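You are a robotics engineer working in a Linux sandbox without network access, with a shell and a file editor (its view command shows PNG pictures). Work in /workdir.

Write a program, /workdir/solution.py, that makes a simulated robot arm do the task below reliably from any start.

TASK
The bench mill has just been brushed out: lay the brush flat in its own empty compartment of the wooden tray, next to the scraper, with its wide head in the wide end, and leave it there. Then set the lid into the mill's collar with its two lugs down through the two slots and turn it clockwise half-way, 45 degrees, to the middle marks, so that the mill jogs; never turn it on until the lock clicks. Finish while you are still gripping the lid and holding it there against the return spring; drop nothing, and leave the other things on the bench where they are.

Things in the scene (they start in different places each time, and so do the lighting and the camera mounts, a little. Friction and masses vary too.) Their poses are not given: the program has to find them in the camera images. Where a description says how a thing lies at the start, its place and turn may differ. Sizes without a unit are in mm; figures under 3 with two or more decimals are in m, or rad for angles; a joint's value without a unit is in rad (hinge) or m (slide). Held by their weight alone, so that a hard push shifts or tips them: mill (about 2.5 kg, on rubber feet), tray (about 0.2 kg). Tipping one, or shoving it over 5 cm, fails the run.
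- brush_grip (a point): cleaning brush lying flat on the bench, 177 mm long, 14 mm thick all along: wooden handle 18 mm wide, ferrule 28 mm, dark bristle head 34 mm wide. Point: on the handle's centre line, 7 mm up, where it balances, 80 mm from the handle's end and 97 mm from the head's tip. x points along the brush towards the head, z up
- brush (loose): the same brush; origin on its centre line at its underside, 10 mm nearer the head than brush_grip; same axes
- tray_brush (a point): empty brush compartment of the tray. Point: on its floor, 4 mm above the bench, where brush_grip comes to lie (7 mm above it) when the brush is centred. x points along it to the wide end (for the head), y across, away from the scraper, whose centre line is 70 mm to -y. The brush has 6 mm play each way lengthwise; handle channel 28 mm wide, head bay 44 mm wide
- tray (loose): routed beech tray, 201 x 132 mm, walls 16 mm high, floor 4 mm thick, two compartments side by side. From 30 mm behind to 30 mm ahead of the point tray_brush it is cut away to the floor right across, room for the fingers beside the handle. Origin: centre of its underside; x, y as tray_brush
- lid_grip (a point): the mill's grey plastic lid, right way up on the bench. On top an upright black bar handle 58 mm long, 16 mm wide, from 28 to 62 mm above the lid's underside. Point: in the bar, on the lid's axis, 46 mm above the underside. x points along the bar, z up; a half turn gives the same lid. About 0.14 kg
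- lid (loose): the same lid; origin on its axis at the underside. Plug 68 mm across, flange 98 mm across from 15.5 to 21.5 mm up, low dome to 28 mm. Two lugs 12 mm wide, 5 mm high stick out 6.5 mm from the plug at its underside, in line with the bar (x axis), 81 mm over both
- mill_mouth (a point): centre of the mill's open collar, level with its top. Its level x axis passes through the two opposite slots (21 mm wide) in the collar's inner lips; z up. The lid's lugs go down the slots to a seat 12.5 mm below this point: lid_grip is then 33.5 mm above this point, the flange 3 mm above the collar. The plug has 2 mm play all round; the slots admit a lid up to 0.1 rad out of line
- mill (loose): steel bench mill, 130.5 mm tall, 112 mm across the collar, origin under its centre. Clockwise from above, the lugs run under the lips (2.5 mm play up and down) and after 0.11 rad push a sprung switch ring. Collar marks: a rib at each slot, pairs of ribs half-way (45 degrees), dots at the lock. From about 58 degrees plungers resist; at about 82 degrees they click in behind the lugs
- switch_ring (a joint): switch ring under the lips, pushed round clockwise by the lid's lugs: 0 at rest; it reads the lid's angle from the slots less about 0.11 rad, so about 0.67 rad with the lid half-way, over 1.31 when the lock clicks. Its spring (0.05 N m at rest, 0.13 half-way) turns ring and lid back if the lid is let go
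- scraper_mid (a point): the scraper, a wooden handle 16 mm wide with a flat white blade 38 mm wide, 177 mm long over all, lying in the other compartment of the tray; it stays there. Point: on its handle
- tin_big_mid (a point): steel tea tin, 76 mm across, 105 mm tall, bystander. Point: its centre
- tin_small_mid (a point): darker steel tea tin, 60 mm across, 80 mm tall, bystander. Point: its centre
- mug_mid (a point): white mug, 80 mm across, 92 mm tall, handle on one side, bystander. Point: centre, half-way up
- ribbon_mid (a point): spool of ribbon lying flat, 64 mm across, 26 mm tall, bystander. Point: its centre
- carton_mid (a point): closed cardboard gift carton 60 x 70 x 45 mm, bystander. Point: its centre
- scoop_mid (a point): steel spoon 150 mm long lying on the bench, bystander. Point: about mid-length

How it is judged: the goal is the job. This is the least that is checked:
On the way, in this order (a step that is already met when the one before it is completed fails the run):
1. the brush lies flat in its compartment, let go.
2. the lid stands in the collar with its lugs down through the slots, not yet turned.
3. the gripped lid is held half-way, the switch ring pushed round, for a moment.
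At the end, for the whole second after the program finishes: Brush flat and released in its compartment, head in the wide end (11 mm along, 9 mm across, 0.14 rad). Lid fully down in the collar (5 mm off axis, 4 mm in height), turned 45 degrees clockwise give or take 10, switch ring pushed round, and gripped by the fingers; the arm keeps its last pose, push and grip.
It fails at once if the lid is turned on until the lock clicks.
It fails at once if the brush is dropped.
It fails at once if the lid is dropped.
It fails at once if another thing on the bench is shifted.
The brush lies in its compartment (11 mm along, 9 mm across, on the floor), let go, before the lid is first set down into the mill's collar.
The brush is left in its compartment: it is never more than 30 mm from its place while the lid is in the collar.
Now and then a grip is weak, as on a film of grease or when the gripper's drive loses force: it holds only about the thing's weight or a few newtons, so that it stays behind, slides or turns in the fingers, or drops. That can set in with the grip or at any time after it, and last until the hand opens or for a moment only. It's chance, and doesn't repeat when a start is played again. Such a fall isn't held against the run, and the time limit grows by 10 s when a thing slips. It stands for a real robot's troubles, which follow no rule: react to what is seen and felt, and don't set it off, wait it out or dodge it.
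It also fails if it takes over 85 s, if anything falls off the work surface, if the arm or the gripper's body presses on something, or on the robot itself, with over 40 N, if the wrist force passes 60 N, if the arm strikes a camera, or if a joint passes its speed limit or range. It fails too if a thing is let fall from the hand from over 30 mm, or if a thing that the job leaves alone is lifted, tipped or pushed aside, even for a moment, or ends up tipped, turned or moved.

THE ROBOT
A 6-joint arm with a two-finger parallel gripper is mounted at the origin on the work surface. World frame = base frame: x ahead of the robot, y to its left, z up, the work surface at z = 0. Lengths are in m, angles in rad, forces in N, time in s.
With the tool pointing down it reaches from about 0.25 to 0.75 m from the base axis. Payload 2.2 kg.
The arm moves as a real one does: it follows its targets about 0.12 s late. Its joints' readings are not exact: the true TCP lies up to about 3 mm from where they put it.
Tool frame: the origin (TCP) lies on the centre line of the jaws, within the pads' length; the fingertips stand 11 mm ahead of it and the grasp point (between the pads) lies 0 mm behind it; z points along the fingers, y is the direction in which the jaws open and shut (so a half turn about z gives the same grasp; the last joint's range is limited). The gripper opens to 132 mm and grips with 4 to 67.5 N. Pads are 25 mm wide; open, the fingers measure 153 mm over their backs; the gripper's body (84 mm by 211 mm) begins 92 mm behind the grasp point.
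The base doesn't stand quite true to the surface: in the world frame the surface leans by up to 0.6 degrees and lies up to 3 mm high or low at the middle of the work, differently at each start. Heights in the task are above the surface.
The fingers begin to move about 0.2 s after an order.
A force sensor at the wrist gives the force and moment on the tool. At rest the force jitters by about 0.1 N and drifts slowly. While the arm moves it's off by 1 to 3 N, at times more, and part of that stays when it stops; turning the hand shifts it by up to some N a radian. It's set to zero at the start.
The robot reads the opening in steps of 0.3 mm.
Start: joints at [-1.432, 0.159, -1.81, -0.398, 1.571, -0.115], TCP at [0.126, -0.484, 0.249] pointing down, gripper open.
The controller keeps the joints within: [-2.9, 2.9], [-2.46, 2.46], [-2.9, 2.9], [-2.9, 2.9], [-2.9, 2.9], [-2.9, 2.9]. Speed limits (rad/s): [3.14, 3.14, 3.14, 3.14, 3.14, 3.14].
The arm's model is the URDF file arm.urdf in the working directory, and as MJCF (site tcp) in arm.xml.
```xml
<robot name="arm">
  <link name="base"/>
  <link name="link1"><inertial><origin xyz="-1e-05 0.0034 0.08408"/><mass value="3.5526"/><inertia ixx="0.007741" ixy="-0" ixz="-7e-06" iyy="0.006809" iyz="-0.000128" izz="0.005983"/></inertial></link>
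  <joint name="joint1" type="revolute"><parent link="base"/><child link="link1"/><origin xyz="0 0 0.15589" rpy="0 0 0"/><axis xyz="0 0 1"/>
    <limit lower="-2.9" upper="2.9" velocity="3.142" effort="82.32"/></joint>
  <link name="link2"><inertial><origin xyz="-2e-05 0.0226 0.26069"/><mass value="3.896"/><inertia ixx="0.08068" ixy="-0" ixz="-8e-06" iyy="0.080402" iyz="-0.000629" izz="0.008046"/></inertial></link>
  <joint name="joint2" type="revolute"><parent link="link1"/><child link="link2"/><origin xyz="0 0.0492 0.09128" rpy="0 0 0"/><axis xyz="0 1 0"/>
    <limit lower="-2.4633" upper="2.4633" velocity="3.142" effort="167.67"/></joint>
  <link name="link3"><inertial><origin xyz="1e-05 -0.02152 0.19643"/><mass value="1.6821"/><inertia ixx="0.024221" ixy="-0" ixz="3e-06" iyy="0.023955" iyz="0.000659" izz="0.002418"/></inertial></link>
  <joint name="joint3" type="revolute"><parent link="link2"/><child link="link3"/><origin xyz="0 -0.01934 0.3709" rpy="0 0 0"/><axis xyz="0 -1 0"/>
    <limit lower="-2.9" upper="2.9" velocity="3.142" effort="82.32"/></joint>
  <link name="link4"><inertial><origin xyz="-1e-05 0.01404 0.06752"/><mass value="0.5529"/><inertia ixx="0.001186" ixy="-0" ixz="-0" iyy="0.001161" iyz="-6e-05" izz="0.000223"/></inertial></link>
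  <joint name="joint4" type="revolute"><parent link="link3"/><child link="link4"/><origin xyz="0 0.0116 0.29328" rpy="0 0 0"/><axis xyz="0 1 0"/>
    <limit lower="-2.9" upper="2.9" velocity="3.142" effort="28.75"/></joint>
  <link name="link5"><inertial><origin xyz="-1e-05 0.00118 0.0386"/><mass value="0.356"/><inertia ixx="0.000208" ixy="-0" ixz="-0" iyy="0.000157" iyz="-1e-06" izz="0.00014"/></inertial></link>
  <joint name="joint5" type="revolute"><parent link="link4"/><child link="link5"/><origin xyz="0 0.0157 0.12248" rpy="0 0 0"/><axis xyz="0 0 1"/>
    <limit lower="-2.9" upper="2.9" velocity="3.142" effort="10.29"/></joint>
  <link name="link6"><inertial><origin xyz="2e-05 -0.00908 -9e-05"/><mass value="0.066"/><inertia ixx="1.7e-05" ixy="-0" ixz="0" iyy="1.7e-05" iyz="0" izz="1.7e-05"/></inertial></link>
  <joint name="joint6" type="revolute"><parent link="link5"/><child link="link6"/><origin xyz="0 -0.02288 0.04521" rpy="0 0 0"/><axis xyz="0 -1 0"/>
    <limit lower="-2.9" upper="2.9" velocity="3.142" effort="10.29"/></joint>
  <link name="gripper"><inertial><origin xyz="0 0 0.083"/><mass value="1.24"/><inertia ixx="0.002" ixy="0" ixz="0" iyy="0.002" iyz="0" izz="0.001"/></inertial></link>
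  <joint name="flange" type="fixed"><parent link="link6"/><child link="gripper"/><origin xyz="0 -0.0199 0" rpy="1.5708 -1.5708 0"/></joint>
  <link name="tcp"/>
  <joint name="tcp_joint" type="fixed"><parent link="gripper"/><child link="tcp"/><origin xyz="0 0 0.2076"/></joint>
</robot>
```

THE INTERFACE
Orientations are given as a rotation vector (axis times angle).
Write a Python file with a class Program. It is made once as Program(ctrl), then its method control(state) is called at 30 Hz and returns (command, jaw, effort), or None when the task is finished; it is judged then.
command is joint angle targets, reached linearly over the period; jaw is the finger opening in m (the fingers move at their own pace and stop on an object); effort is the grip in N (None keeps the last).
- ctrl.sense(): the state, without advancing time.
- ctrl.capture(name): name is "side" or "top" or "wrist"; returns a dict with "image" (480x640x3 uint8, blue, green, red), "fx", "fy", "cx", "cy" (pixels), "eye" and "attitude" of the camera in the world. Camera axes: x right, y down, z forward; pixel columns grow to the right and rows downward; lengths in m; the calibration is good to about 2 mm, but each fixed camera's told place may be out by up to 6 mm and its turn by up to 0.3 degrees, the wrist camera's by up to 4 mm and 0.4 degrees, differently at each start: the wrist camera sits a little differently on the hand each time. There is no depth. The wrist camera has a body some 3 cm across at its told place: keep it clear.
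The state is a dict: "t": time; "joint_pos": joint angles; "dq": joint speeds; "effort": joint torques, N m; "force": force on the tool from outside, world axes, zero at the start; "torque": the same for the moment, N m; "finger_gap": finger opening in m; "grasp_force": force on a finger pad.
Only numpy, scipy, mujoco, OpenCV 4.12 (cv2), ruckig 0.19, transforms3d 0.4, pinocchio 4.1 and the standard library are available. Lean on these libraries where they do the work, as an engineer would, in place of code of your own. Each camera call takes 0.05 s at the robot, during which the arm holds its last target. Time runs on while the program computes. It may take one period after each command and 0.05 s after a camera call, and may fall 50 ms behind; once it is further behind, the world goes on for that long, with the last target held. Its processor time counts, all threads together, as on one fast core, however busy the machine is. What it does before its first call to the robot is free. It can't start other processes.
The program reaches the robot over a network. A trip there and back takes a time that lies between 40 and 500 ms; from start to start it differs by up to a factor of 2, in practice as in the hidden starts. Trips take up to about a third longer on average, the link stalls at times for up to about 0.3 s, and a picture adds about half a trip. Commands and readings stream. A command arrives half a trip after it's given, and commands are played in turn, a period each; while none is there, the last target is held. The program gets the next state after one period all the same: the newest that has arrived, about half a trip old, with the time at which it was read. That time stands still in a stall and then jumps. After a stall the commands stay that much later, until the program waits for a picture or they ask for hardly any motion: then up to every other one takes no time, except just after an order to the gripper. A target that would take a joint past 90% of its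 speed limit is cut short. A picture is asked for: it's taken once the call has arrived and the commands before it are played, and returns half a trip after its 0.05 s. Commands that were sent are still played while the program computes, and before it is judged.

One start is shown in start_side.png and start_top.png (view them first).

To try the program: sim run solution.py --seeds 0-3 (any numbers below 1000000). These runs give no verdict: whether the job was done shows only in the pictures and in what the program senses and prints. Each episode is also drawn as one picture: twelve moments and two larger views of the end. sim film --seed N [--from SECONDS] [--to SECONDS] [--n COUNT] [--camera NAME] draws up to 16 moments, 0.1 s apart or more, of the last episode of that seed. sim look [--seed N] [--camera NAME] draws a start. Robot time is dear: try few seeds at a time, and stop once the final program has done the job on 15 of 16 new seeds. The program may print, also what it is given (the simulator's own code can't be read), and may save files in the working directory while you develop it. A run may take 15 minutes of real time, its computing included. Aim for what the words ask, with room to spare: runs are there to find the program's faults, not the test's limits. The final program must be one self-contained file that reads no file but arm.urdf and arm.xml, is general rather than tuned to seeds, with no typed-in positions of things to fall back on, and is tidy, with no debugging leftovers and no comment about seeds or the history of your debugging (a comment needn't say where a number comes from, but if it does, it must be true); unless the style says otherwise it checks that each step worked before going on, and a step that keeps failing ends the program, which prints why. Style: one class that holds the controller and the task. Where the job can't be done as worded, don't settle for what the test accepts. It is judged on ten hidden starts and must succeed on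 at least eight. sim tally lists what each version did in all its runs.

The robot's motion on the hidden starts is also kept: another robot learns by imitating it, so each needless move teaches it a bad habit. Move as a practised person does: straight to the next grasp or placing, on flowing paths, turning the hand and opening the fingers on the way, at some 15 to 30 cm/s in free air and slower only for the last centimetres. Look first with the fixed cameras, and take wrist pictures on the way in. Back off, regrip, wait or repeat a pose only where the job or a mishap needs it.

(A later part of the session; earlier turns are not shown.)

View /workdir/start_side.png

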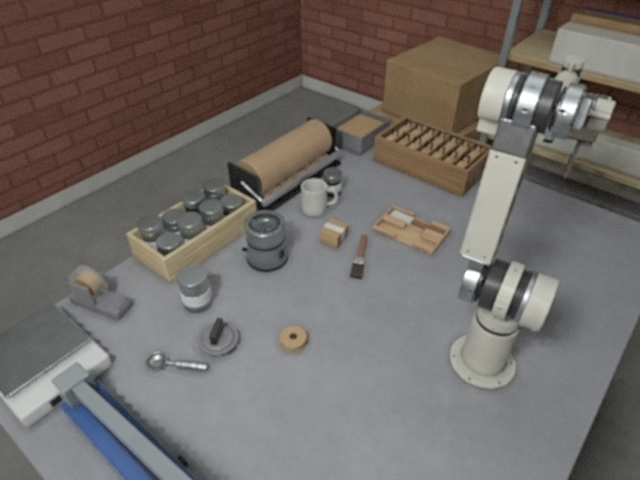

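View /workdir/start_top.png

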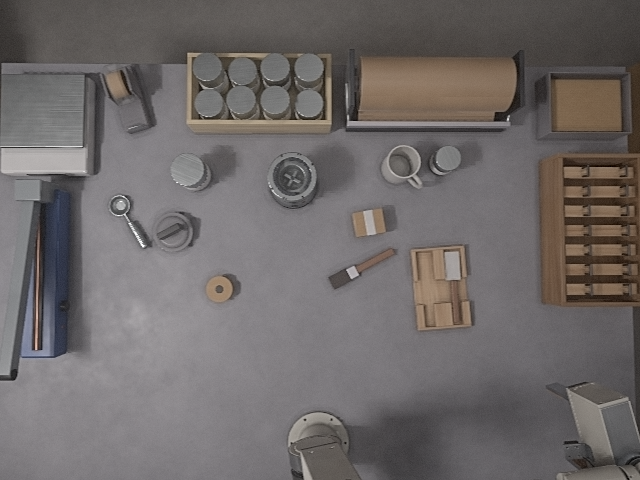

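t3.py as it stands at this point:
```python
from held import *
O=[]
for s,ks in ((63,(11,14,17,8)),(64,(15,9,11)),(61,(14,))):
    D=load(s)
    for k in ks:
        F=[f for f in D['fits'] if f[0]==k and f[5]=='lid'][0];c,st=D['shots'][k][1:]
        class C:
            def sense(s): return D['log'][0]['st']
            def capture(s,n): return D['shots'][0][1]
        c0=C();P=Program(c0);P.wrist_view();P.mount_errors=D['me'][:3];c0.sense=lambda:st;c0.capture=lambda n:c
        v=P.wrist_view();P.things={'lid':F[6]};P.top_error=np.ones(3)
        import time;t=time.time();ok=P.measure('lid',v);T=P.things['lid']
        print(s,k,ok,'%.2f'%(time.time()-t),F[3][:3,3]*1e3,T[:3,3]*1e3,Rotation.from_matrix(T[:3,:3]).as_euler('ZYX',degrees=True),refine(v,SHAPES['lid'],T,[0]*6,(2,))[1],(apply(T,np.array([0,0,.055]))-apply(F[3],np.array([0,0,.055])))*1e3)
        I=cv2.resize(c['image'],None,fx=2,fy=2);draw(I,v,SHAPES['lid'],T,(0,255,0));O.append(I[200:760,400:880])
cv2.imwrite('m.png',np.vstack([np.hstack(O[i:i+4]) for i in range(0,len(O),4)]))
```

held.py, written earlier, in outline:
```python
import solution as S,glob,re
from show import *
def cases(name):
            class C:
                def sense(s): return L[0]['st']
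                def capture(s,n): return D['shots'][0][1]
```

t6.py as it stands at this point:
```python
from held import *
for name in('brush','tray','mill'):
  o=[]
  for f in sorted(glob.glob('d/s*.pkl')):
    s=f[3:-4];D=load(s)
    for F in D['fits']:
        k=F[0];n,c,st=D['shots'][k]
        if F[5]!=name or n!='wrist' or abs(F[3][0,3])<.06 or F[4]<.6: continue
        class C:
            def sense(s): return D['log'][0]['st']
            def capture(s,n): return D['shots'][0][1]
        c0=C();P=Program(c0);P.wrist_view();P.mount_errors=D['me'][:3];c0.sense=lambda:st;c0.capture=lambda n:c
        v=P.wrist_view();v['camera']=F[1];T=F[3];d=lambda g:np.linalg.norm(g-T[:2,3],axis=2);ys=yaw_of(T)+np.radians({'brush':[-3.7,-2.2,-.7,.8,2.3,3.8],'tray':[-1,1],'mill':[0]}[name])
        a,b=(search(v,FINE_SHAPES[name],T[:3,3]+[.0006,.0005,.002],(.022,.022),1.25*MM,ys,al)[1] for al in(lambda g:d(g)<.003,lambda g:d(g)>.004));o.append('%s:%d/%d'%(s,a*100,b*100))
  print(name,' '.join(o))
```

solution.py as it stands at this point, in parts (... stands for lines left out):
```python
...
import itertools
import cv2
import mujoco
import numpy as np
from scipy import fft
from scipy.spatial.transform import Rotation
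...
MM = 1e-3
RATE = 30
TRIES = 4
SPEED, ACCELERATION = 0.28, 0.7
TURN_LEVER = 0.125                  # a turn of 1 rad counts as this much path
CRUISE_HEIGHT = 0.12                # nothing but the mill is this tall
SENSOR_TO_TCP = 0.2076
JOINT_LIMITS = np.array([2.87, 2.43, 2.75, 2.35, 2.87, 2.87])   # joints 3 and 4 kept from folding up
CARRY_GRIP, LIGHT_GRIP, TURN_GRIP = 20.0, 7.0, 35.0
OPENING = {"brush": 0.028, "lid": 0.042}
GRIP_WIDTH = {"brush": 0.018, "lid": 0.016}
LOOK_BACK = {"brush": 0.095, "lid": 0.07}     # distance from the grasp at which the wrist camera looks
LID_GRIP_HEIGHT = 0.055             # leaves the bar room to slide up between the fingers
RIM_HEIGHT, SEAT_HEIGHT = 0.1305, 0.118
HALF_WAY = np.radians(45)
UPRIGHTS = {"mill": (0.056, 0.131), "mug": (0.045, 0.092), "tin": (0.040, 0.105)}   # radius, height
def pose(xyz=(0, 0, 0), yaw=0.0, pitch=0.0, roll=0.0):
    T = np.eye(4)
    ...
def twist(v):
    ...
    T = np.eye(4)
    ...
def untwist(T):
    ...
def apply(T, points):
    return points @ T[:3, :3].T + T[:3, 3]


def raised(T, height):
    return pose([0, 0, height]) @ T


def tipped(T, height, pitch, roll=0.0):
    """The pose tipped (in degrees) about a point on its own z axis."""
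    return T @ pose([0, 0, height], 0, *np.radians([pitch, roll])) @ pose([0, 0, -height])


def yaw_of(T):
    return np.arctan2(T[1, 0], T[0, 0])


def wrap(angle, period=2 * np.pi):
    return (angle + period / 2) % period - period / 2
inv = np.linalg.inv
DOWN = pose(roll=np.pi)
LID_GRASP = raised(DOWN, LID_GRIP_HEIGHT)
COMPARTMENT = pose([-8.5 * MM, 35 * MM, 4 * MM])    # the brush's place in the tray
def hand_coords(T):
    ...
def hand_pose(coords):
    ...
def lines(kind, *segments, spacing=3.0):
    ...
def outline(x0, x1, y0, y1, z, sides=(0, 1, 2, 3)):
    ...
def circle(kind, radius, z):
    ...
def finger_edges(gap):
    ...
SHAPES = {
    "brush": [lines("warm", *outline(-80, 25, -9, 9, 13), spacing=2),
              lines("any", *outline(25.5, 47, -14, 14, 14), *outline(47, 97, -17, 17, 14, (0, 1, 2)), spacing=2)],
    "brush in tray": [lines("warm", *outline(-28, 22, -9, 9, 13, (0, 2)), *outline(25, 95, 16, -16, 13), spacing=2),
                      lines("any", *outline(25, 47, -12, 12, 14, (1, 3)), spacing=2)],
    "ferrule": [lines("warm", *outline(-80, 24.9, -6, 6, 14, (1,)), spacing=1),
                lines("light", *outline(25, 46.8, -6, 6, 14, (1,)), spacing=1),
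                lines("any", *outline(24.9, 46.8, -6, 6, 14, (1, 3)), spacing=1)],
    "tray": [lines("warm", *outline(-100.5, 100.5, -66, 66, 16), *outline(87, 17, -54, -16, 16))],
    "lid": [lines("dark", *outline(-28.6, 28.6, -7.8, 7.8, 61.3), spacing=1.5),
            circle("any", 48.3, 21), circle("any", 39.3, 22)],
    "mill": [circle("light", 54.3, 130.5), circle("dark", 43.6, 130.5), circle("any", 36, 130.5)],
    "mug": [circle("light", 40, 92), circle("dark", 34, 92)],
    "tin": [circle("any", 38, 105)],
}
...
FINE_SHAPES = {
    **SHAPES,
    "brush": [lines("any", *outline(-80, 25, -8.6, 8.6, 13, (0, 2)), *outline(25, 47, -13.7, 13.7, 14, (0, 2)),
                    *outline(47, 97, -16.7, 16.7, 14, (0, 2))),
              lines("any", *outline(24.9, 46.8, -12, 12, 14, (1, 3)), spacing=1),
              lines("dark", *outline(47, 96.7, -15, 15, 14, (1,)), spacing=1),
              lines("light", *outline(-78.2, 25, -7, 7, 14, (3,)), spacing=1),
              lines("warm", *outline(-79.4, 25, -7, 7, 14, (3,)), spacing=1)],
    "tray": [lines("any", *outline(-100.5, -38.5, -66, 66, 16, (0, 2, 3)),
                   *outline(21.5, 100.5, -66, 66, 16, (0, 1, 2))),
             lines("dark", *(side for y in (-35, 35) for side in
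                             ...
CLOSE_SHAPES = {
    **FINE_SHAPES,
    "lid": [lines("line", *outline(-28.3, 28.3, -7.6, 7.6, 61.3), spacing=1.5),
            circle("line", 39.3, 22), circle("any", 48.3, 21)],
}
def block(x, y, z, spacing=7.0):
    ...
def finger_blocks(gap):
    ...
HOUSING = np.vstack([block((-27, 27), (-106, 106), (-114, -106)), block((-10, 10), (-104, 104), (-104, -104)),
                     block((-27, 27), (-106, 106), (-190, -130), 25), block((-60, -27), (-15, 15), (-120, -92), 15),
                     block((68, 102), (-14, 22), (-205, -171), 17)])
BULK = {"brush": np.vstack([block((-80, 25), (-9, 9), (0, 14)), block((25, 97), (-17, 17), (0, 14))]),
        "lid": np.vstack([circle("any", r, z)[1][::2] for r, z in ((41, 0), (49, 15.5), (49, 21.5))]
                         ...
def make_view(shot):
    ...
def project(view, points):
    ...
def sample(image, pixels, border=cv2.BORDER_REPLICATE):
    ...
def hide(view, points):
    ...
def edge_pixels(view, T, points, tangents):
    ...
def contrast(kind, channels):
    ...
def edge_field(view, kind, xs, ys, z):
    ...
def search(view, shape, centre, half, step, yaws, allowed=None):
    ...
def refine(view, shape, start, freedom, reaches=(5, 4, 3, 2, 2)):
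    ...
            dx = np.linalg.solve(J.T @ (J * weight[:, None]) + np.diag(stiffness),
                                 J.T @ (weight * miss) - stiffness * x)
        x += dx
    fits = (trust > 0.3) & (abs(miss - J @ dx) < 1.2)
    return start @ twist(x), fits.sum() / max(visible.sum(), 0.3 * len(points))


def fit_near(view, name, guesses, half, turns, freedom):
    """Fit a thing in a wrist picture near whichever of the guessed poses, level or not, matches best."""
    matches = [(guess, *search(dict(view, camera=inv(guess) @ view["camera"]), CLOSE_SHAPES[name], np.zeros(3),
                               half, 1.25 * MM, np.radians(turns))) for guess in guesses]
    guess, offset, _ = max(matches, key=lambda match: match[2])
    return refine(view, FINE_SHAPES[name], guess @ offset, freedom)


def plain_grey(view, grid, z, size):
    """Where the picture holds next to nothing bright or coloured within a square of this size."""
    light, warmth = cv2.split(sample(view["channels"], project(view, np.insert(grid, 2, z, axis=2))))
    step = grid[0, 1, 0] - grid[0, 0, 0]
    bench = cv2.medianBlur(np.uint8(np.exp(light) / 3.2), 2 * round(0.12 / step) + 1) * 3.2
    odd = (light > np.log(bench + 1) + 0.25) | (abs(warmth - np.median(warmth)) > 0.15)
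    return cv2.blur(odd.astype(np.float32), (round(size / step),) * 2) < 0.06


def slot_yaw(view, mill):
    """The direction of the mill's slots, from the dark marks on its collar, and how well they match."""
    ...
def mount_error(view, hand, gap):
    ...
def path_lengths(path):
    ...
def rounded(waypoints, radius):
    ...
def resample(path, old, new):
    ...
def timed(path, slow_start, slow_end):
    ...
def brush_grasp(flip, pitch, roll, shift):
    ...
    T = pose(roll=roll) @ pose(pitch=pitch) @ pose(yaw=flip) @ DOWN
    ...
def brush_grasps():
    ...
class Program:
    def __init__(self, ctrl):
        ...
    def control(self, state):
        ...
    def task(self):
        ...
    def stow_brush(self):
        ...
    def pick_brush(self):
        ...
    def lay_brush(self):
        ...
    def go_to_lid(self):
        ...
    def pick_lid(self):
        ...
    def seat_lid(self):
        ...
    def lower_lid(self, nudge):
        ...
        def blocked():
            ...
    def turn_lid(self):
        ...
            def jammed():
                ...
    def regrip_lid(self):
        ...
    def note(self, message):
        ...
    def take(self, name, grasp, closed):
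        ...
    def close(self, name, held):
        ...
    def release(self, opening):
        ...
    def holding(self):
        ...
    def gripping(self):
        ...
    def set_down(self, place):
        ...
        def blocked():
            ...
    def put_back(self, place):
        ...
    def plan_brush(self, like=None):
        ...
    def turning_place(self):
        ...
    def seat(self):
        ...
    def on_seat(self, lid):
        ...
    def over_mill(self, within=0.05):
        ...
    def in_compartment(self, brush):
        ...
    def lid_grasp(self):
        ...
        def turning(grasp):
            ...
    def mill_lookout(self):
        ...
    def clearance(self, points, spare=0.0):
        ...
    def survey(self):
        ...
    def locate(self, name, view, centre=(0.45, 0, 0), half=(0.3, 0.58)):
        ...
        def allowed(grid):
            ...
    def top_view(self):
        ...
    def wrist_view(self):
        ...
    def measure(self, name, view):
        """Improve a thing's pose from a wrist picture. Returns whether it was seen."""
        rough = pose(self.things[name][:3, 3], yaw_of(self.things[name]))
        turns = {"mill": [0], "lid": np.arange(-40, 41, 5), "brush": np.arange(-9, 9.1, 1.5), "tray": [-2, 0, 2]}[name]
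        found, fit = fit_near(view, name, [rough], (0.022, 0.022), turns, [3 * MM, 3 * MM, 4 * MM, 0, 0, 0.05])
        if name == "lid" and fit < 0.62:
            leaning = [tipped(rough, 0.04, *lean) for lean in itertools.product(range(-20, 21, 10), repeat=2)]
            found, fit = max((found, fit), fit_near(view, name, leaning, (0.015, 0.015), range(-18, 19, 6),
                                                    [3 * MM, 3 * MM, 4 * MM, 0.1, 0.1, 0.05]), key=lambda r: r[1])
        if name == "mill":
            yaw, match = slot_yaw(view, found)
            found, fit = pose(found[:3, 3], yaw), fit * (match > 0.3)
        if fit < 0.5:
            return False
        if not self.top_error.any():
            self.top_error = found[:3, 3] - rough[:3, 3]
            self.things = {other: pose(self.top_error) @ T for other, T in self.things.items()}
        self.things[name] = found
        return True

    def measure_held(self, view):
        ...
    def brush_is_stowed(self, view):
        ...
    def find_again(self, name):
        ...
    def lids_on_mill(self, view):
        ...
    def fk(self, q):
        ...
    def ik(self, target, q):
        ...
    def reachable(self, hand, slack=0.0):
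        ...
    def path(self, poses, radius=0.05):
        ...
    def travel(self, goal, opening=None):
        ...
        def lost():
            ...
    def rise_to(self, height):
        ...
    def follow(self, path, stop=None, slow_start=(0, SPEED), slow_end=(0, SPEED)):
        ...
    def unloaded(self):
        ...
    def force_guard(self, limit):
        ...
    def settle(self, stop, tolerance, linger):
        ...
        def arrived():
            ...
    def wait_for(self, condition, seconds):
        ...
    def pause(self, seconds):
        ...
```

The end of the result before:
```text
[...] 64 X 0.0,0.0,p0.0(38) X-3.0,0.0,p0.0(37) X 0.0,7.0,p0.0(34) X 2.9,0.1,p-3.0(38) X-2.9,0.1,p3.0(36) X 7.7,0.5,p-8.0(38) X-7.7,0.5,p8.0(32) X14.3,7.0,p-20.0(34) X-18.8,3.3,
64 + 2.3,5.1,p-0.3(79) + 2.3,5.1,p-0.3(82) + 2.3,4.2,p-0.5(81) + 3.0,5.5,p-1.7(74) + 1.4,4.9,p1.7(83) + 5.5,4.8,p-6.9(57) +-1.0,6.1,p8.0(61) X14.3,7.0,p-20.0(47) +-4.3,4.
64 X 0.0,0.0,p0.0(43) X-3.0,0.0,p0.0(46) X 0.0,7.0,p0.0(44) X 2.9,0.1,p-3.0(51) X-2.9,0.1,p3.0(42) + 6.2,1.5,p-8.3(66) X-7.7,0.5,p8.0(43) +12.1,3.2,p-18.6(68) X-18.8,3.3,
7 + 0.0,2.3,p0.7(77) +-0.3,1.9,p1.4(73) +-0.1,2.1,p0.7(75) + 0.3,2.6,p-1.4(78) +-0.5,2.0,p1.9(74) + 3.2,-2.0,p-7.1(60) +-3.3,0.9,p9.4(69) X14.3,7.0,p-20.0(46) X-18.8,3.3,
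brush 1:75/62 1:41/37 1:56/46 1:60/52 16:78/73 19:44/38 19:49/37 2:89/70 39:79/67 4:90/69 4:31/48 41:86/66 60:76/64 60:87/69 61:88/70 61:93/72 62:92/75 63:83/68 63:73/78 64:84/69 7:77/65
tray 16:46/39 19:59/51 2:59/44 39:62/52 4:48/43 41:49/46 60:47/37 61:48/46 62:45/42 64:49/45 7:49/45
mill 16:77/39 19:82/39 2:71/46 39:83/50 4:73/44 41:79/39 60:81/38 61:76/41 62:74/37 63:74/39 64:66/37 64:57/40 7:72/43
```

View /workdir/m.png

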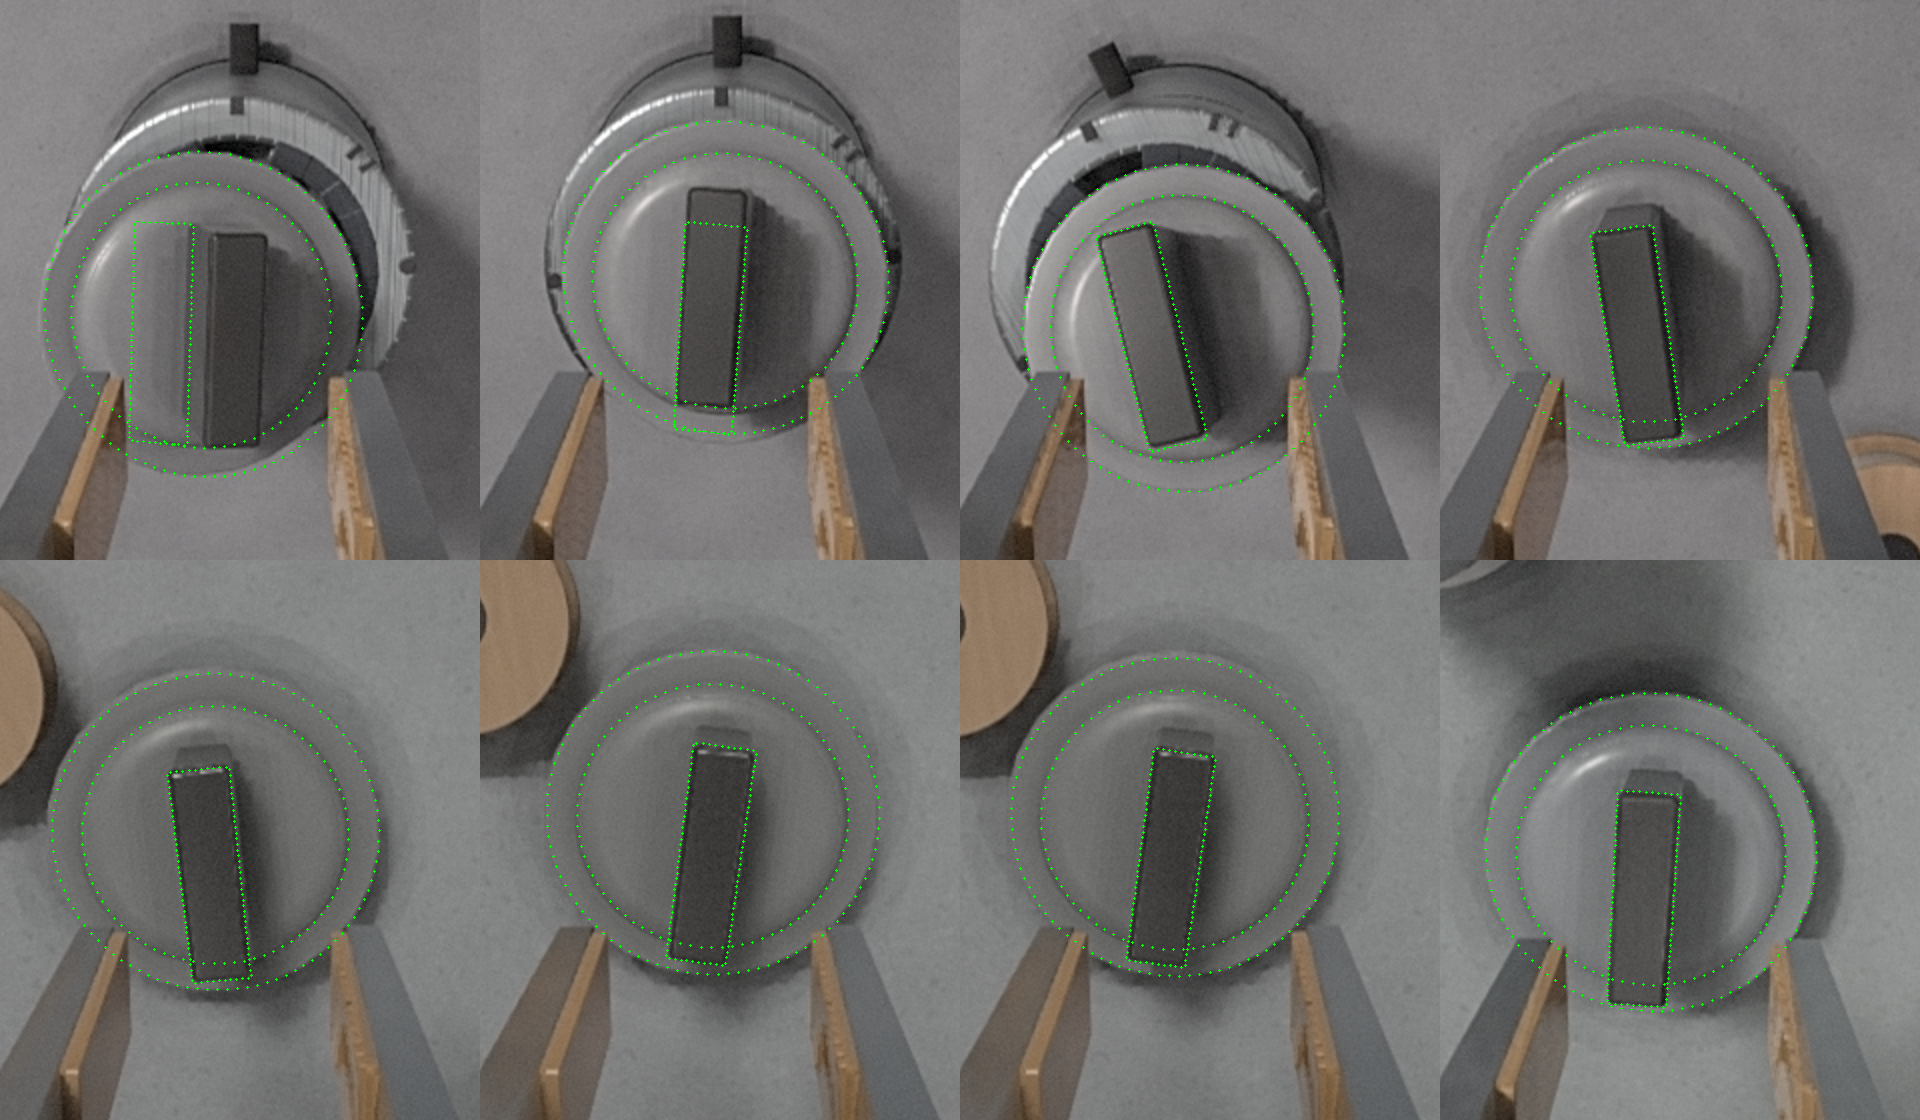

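```bash
cd /workdir && python3 - <<'P'
s=open('solution.py').read()
def rep(a,b):
    global s
    assert s.count(a)==1,a
    s=s.replace(a,b)
a=s.index("            leaning = [tipped");b=s.index('        if name == "mill":\n            yaw, match')
s=s[:a]+'''            found, fit = max((found, fit), fit_leaning_lid(view, rough), key=lambda result: result[1])
'''+s[b:]
a=s.index("def tipped(");b=s.index("def yaw_of")
s=s[:a]+s[b:]
rep('''def plain_grey(''','''def fit_leaning_lid(view, rough):
    """Fit a lid that has fallen onto something: it leans by as much as its bar is off its flange."""
    shape, where = CLOSE_SHAPES["lid"], (rough[:3, 3], (0.03, 0.03), 1.25 * MM)
    bar, _ = search(view, shape[:1], *where, yaw_of(rough) + np.radians(np.arange(-40, 41, 4)))
    flange, _ = search(view, shape[1:], *where, [0])
    x, y = (inv(bar) @ flange)[:2, 3] / 0.04
    start = bar @ pose([0, 0, 0.061], pitch=-x, roll=y) @ pose([0, 0, -0.061])
    return refine(view, FINE_SHAPES["lid"], start, [3 * MM, 3 * MM, 4 * MM, 0.05, 0.05, 0.05], (8, 5, 4, 3, 2, 2))


def plain_grey(''')
open('solution.py','w').write(s)
P
python3 t3.py
cat > t6.py <<'P'
from held import *
TR=FINE_SHAPES['tray']
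V={'brush':{'old':FINE_SHAPES['brush'],'fer':FINE_SHAPES['brush']+SHAPES['ferrule'][:2],'f2':[FINE_SHAPES['brush'][0]]*2+FINE_SHAPES['brush'][1:]+SHAPES['ferrule'][:2]},
'tray':{'old':TR,'warm':TR+[lines('warm',*outline(-100.5,100.5,-66,66,16,(1,3)))],'w2':TR+[lines('warm',*outline(-100.5,100.5,-66,66,16,(k,k+2))) for k in(0,1)],'w3':TR+[lines('any',*outline(-100.5,100.5,-66,66,16,(1,3))),lines('warm',*outline(-100.5,100.5,-66,66,16))]}}
for name in V:
  print(name,list(V[name]))
  for f in sorted(glob.glob('d/s*.pkl')):
    s=f[3:-4];D=load(s)
    if s in('1','4'): continue
    for F in D['fits']:
        k=F[0];n,c,st=D['shots'][k]
        if F[5]!=name or n!='wrist' or abs(F[3][0,3])<.06 or F[4]<.6: continue
        class C:
            def sense(s): return D['log'][0]['st']
            def capture(s,n): return D['shots'][0][1]
        c0=C();P=Program(c0);P.wrist_view();P.mount_errors=D['me'][:3];c0.sense=lambda:st;c0.capture=lambda n:c
        if name=='tray': P.load='brush';P.held=[l['held'] for l in D['log'] if l['st']['t']<st['t']-.3 and l['held'] is not None][-1]
        v=P.wrist_view();v['camera']=F[1]
        if name=='tray': P.measure_held(v)
        T=F[3];d=lambda g:np.linalg.norm(g-T[:2,3],axis=2);ys=yaw_of(T)+np.radians({'brush':[-3.7,-2.2,-.7,.8,2.3,3.8],'tray':[-1.5,.5],'mill':[0]}[name]);o=[]
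        for sh in V[name].values():
          a,b=(search(v,sh,T[:3,3]+[.0006,.0005,.002],(.022,.022),1.25*MM,ys,al) for al in(lambda g:d(g)<.003,lambda g:d(g)>.004));o.append('%d/%d%s'%(a[1]*100,b[1]*100,((inv(T)@b[0])[:2,3]*1e3).round()))
        print('  ',s,*o)
P
python3 t6.py
```

View /workdir/m.png

```text
63 11 True 0.13 [538.3 112.3 131.9] [530.1 122.3 130.2] [167.8  -9.9   5.7] 0.6653061224489796 [ 2.1 13.4 -2.8]
63 14 True 0.14 [536.5 108.2 134.1] [532.8 109.4 129. ] [166.5  -9.5   3.9] 0.8687258687258688 [ 6.   2.8 -6. ]
63 17 True 0.13 [519.2 101.3 134. ] [508.4 105.  134.6] [165.  -17.4   4.2] 0.9033613445378151 [ 6.1  3.3 -2.1]
63 8 True 0.06 [391.8 240.2   4.3] [391.8 240.2   4.3] [167.6  -0.    0. ] 0.8622047244094488 [0. 0. 0.]
64 15 True 0.06 [427.5 266.6  -3.9] [419.3 267.7  -5.9] [125.9   0.    0. ] 0.8223938223938224 [-8.2  1.1 -2. ]
64 9 True 0.05 [420.7 271.9  -6.1] [419.7 273.1  -2.6] [125.9  -0.    0. ] 0.7735849056603774 [-1.   1.2  3.6]
64 11 True 0.06 [417.1 269.5  -6.4] [417.1 269.5  -6.4] [126.   0.   0.] 0.7916666666666666 [0. 0. 0.]
61 14 True 0.04 [517.6 291.4  -2.8] [517.7 291.4  -3.1] [135.5   0.    0. ] 0.8431372549019608 [ 0.1  0.  -0.2]
brush ['old', 'fer', 'f2']
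   16 78/73[-0.  5.] 81/75[-0.  5.] 76/72[-0.  5.]
   19 44/38[9. 0.] 51/42[ 2. -4.] 55/45[ 2. -4.]
   19 49/37[ 2. -4.] 55/45[ 2. -4.] 60/46[ 2. -4.]
   2 89/70[0. 5.] 90/73[0. 5.] 89/70[0. 5.]
   39 79/67[-3. -3.] 81/71[-3. -3.] 81/72[-4. -0.]
   41 86/66[-0. -4.] 88/69[-0. -4.] 87/64[-0. -4.]
   60 76/64[-0.  4.] 78/68[-0.  4.] 76/64[-0.  4.]
   60 87/69[-0.  4.] 89/72[-0.  4.] 88/67[-0.  4.]
   61 88/70[-1. -4.] 89/73[-1. -4.] 85/67[-1. -4.]
   61 93/72[ 0. -4.] 94/74[ 0. -4.] 93/70[-0.  4.]
   62 92/75[-0. -4.] 93/78[-0. -4.] 91/75[-0. -4.]
   63 83/68[0. 5.] 85/71[0. 5.] 82/67[0. 5.]
   63 73/78[-2.  7.] 76/81[-2.  7.] 75/78[-2.  7.]
   64 84/69[-0. -5.] 86/73[-0. -5.] 81/67[-0. -5.]
   7 77/65[ 1. -4.] 80/69[-0. -5.] 77/66[ 1. -4.]
tray ['old', 'warm', 'w2', 'w3']
   16 48/41[-10.   1.] 48/32[4. 1.] 51/39[4. 1.] 49/37[-10.   1.]
   19 56/43[12.  0.] 45/46[4. 2.] 44/46[4. 2.] 53/45[8. 1.]
   2 60/46[8. 0.] 63/49[-0.  4.] 64/48[-0.  4.] 62/48[2. 4.]
   39 63/53[-4. -0.] 37/50[-10.   1.] 45/55[-8. -0.] 56/52[-11.   0.]
   41 50/47[-9.  1.] 49/38[6. 2.] 54/45[6. 1.] 52/45[-8.  1.]
   60 47/37[-8.  0.] 47/33[6. 0.] 51/39[6. 0.] 50/37[6. 0.]
   61 52/47[-9.  1.] 50/34[-9.  1.] 55/43[-9.  1.] 52/45[-9.  1.]
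   62 47/39[-8.  1.] 47/32[0. 4.] 51/38[5. 1.] 50/39[-8.  1.]
   64 49/44[-10.   1.] 49/35[6. 1.] 52/42[6. 1.] 50/40[-8.  1.]
   7 51/48[-10.   1.] 50/37[5. 1.] 55/45[5. 1.] 53/46[-10.   1.]
```

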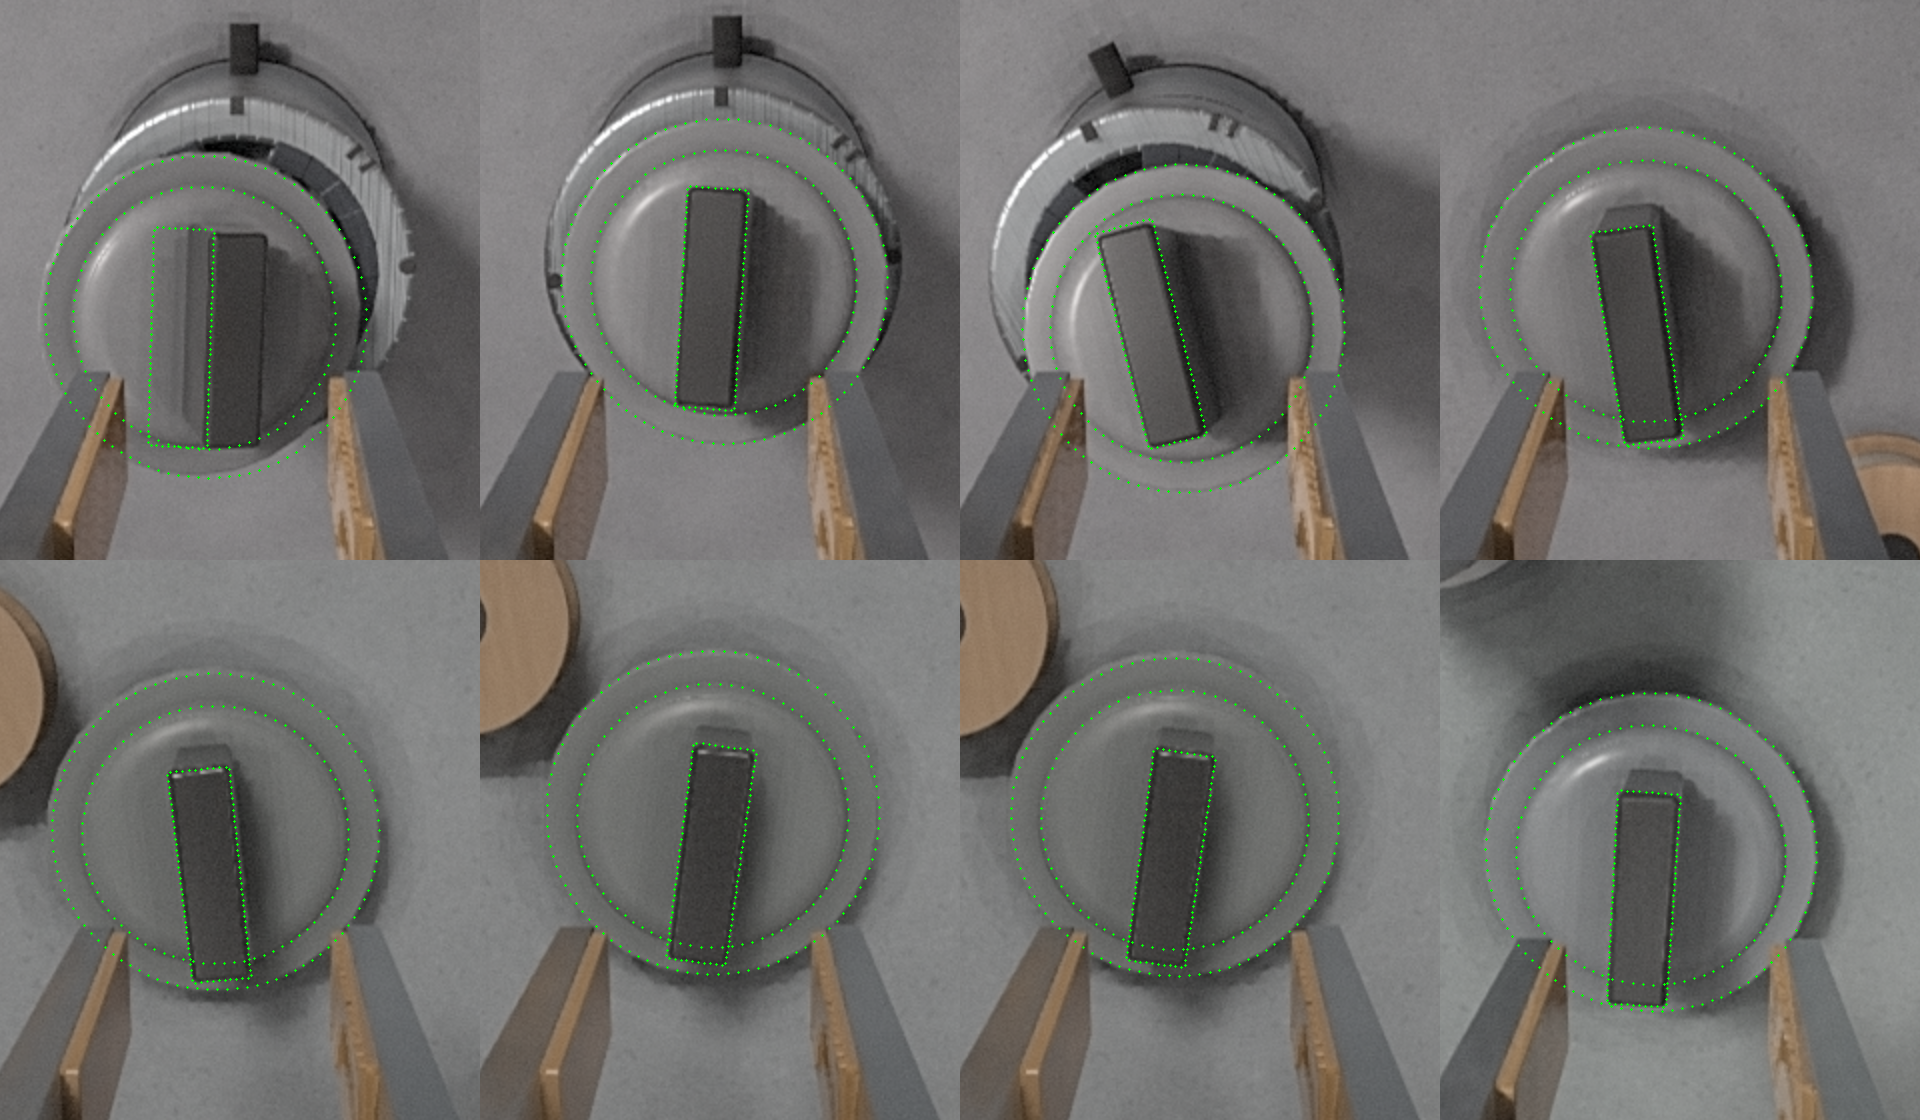

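```bash
cd /workdir && python3 - <<'P'
s=open('solution.py').read()
def rep(a,b):
    global s
    assert s.count(a)==1,a
    s=s.replace(a,b)
rep('search(view, shape[:1], *where, yaw_of','search(view, shape[:1] + SHAPES["lid"][:1], *where, yaw_of')
a=s.index("def fit_near(");b=s.index("def fit_leaning_lid")
s=s[:a]+'''def fit_near(view, name, guesses, half, turns, freedom):
    """Fit a thing in a wrist picture near the guessed pose that matches best. A shadow or a
    neighbouring edge can match as well as the thing, so the runner-up is fitted too."""
    def match(guess, allowed=None):
        return search(dict(view, camera=inv(guess) @ view["camera"]), CLOSE_SHAPES[name], np.zeros(3), half,
                      1.25 * MM, np.radians(turns), allowed)

    guess, best, _ = max(((guess, *match(guess)) for guess in guesses), key=lambda result: result[2])
    second, _ = match(guess, lambda grid: np.linalg.norm(grid - best[:2, 3], axis=2) > 3 * MM)
    first, other = (refine(view, FINE_SHAPES[name], guess @ offset, freedom) for offset in (best, second))
    return other if other[1] > first[1] + 0.03 else first


'''+s[b:]
open('solution.py','w').write(s)
t=open('t6.py').read()
t=t.replace("for sh in V[name].values():","for sh in list(V[name].values())[:1]:").replace("((inv(T)@b[0])[:2,3]*1e3).round()))","((inv(T)@b[0])[:2,3]*1e3).round()));r=[refine(v,sh,x[0],[3*MM,3*MM,4*MM,0,0,.05]) for x in(a,b)];o+=[(round(float(x[1]),2),(inv(T)@x[0])[:3,3]*1e3) for x in r]")
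open('t6.py','w').write(t)
P
python3 t3.py | head -3; python3 t6.py
```

```text
63 11 True 0.20 [538.3 112.3 131.9] [532.3 127.8 129.6] [167.8  -8.3 -12.9] 0.9068825910931174 [-1.1  1.8 -4.3]
63 14 True 0.19 [536.5 108.2 134.1] [532.7 109.4 129. ] [166.5  -9.5   4. ] 0.861003861003861 [ 5.9  2.8 -6. ]
63 17 True 0.20 [519.2 101.3 134. ] [512.2 109.2 135.1] [163.2  -9.1 -13.4] 0.7394957983193278 [-2.5 -6.7 -1.2]
brush ['old', 'fer', 'f2']
   16 78/73[-0.  5.] (0.9, array([-0.1, -0.1, -0. ])) (0.82, array([0. , 4.5, 0.1]))
   19 44/38[9. 0.] (0.7, array([ 0. , -0.1,  0. ])) (0.77, array([ 9.2, -0.6,  4.3]))
   19 49/37[ 2. -4.] (0.78, array([ 0.5, -0. ,  0.6])) (0.47, array([-0.2, -3.6, -0.1]))
   2 89/70[0. 5.] (0.94, array([-0.1, -0.1, -0.8])) (0.67, array([-0. ,  4.5, -0.2]))
   39 79/67[-3. -3.] (0.8, array([-0.2, -0. ,  0.1])) (0.68, array([ 0. , -1.4, -0. ]))
   41 86/66[-0. -4.] (0.98, array([-0.,  0.,  0.])) (0.77, array([-0. , -4.3,  0. ]))
   60 76/64[-0.  4.] (0.81, array([-0., -0.,  0.])) (0.61, array([0.1, 4.3, 0.1]))
   60 87/69[-0.  4.] (0.99, array([0., 0., 0.])) (0.72, array([-0. ,  4.2,  0. ]))
   61 88/70[-1. -4.] (1.0, array([ 0., -0., -0.])) (0.79, array([ 0. , -4.2, -0.1]))
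   61 93/72[ 0. -4.] (0.95, array([ 0.,  0., -0.])) (0.72, array([ 0.2, -5.9, -0.6]))
   62 92/75[-0. -4.] (0.9, array([-0. ,  0.1, -0. ])) (0.79, array([ 0.1, -3.5,  0.3]))
   63 83/68[0. 5.] (0.91, array([-0.2,  0.5,  0.4])) (0.77, array([ 0.2,  3.8, -0.4]))
   63 73/78[-2.  7.] (0.76, array([-1.2,  1. ,  2.7])) (0.79, array([-1.2,  7.2,  2.5]))
   64 84/69[-0. -5.] (0.99, array([-0. , -0.4,  0. ])) (0.8, array([ 0. , -4.5,  0. ]))
   7 77/65[ 1. -4.] (0.98, array([ 1.1, -0.1, -2.1])) (0.78, array([ 1.2, -4.6, -2.3]))
tray ['old', 'warm', 'w2', 'w3']
   16 48/41[-10.   1.] (0.97, array([0.1, 0. , 0.2])) (0.79, array([-10.3,   0.1,   0.4]))
   19 56/43[12.  0.] (0.83, array([ 0., -0., -0.])) (0.67, array([11.8, -0. , -0.1]))
   2 60/46[8. 0.] (0.88, array([-0., -0., -0.])) (0.79, array([ 7.9, -0.2, -0.5]))
   39 63/53[-4. -0.] (0.9, array([-0. ,  0. ,  0.1])) (0.84, array([-4.2, -0.1, -0.4]))
   41 50/47[-9.  1.] (0.95, array([-0. ,  0.1,  0.2])) (0.82, array([-8.1,  0. ,  0.1]))
   60 47/37[-8.  0.] (0.88, array([-0. ,  0. ,  0.1])) (0.84, array([-7.7,  0. ,  0.1]))
   61 52/47[-9.  1.] (0.98, array([-0.,  0.,  0.])) (0.85, array([-8.1, -0.2, -0. ]))
   62 47/39[-8.  1.] (0.84, array([0. , 0. , 0.1])) (0.77, array([-7.7, -0. , -0.1]))
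   64 49/44[-10.   1.] (0.99, array([-0., -0., -0.])) (0.84, array([-8.2, -0. , -0. ]))
   7 51/48[-10.   1.] (0.94, array([ 0. , -0. , -0.1])) (0.73, array([-10.1,   0. ,   0.1]))
```

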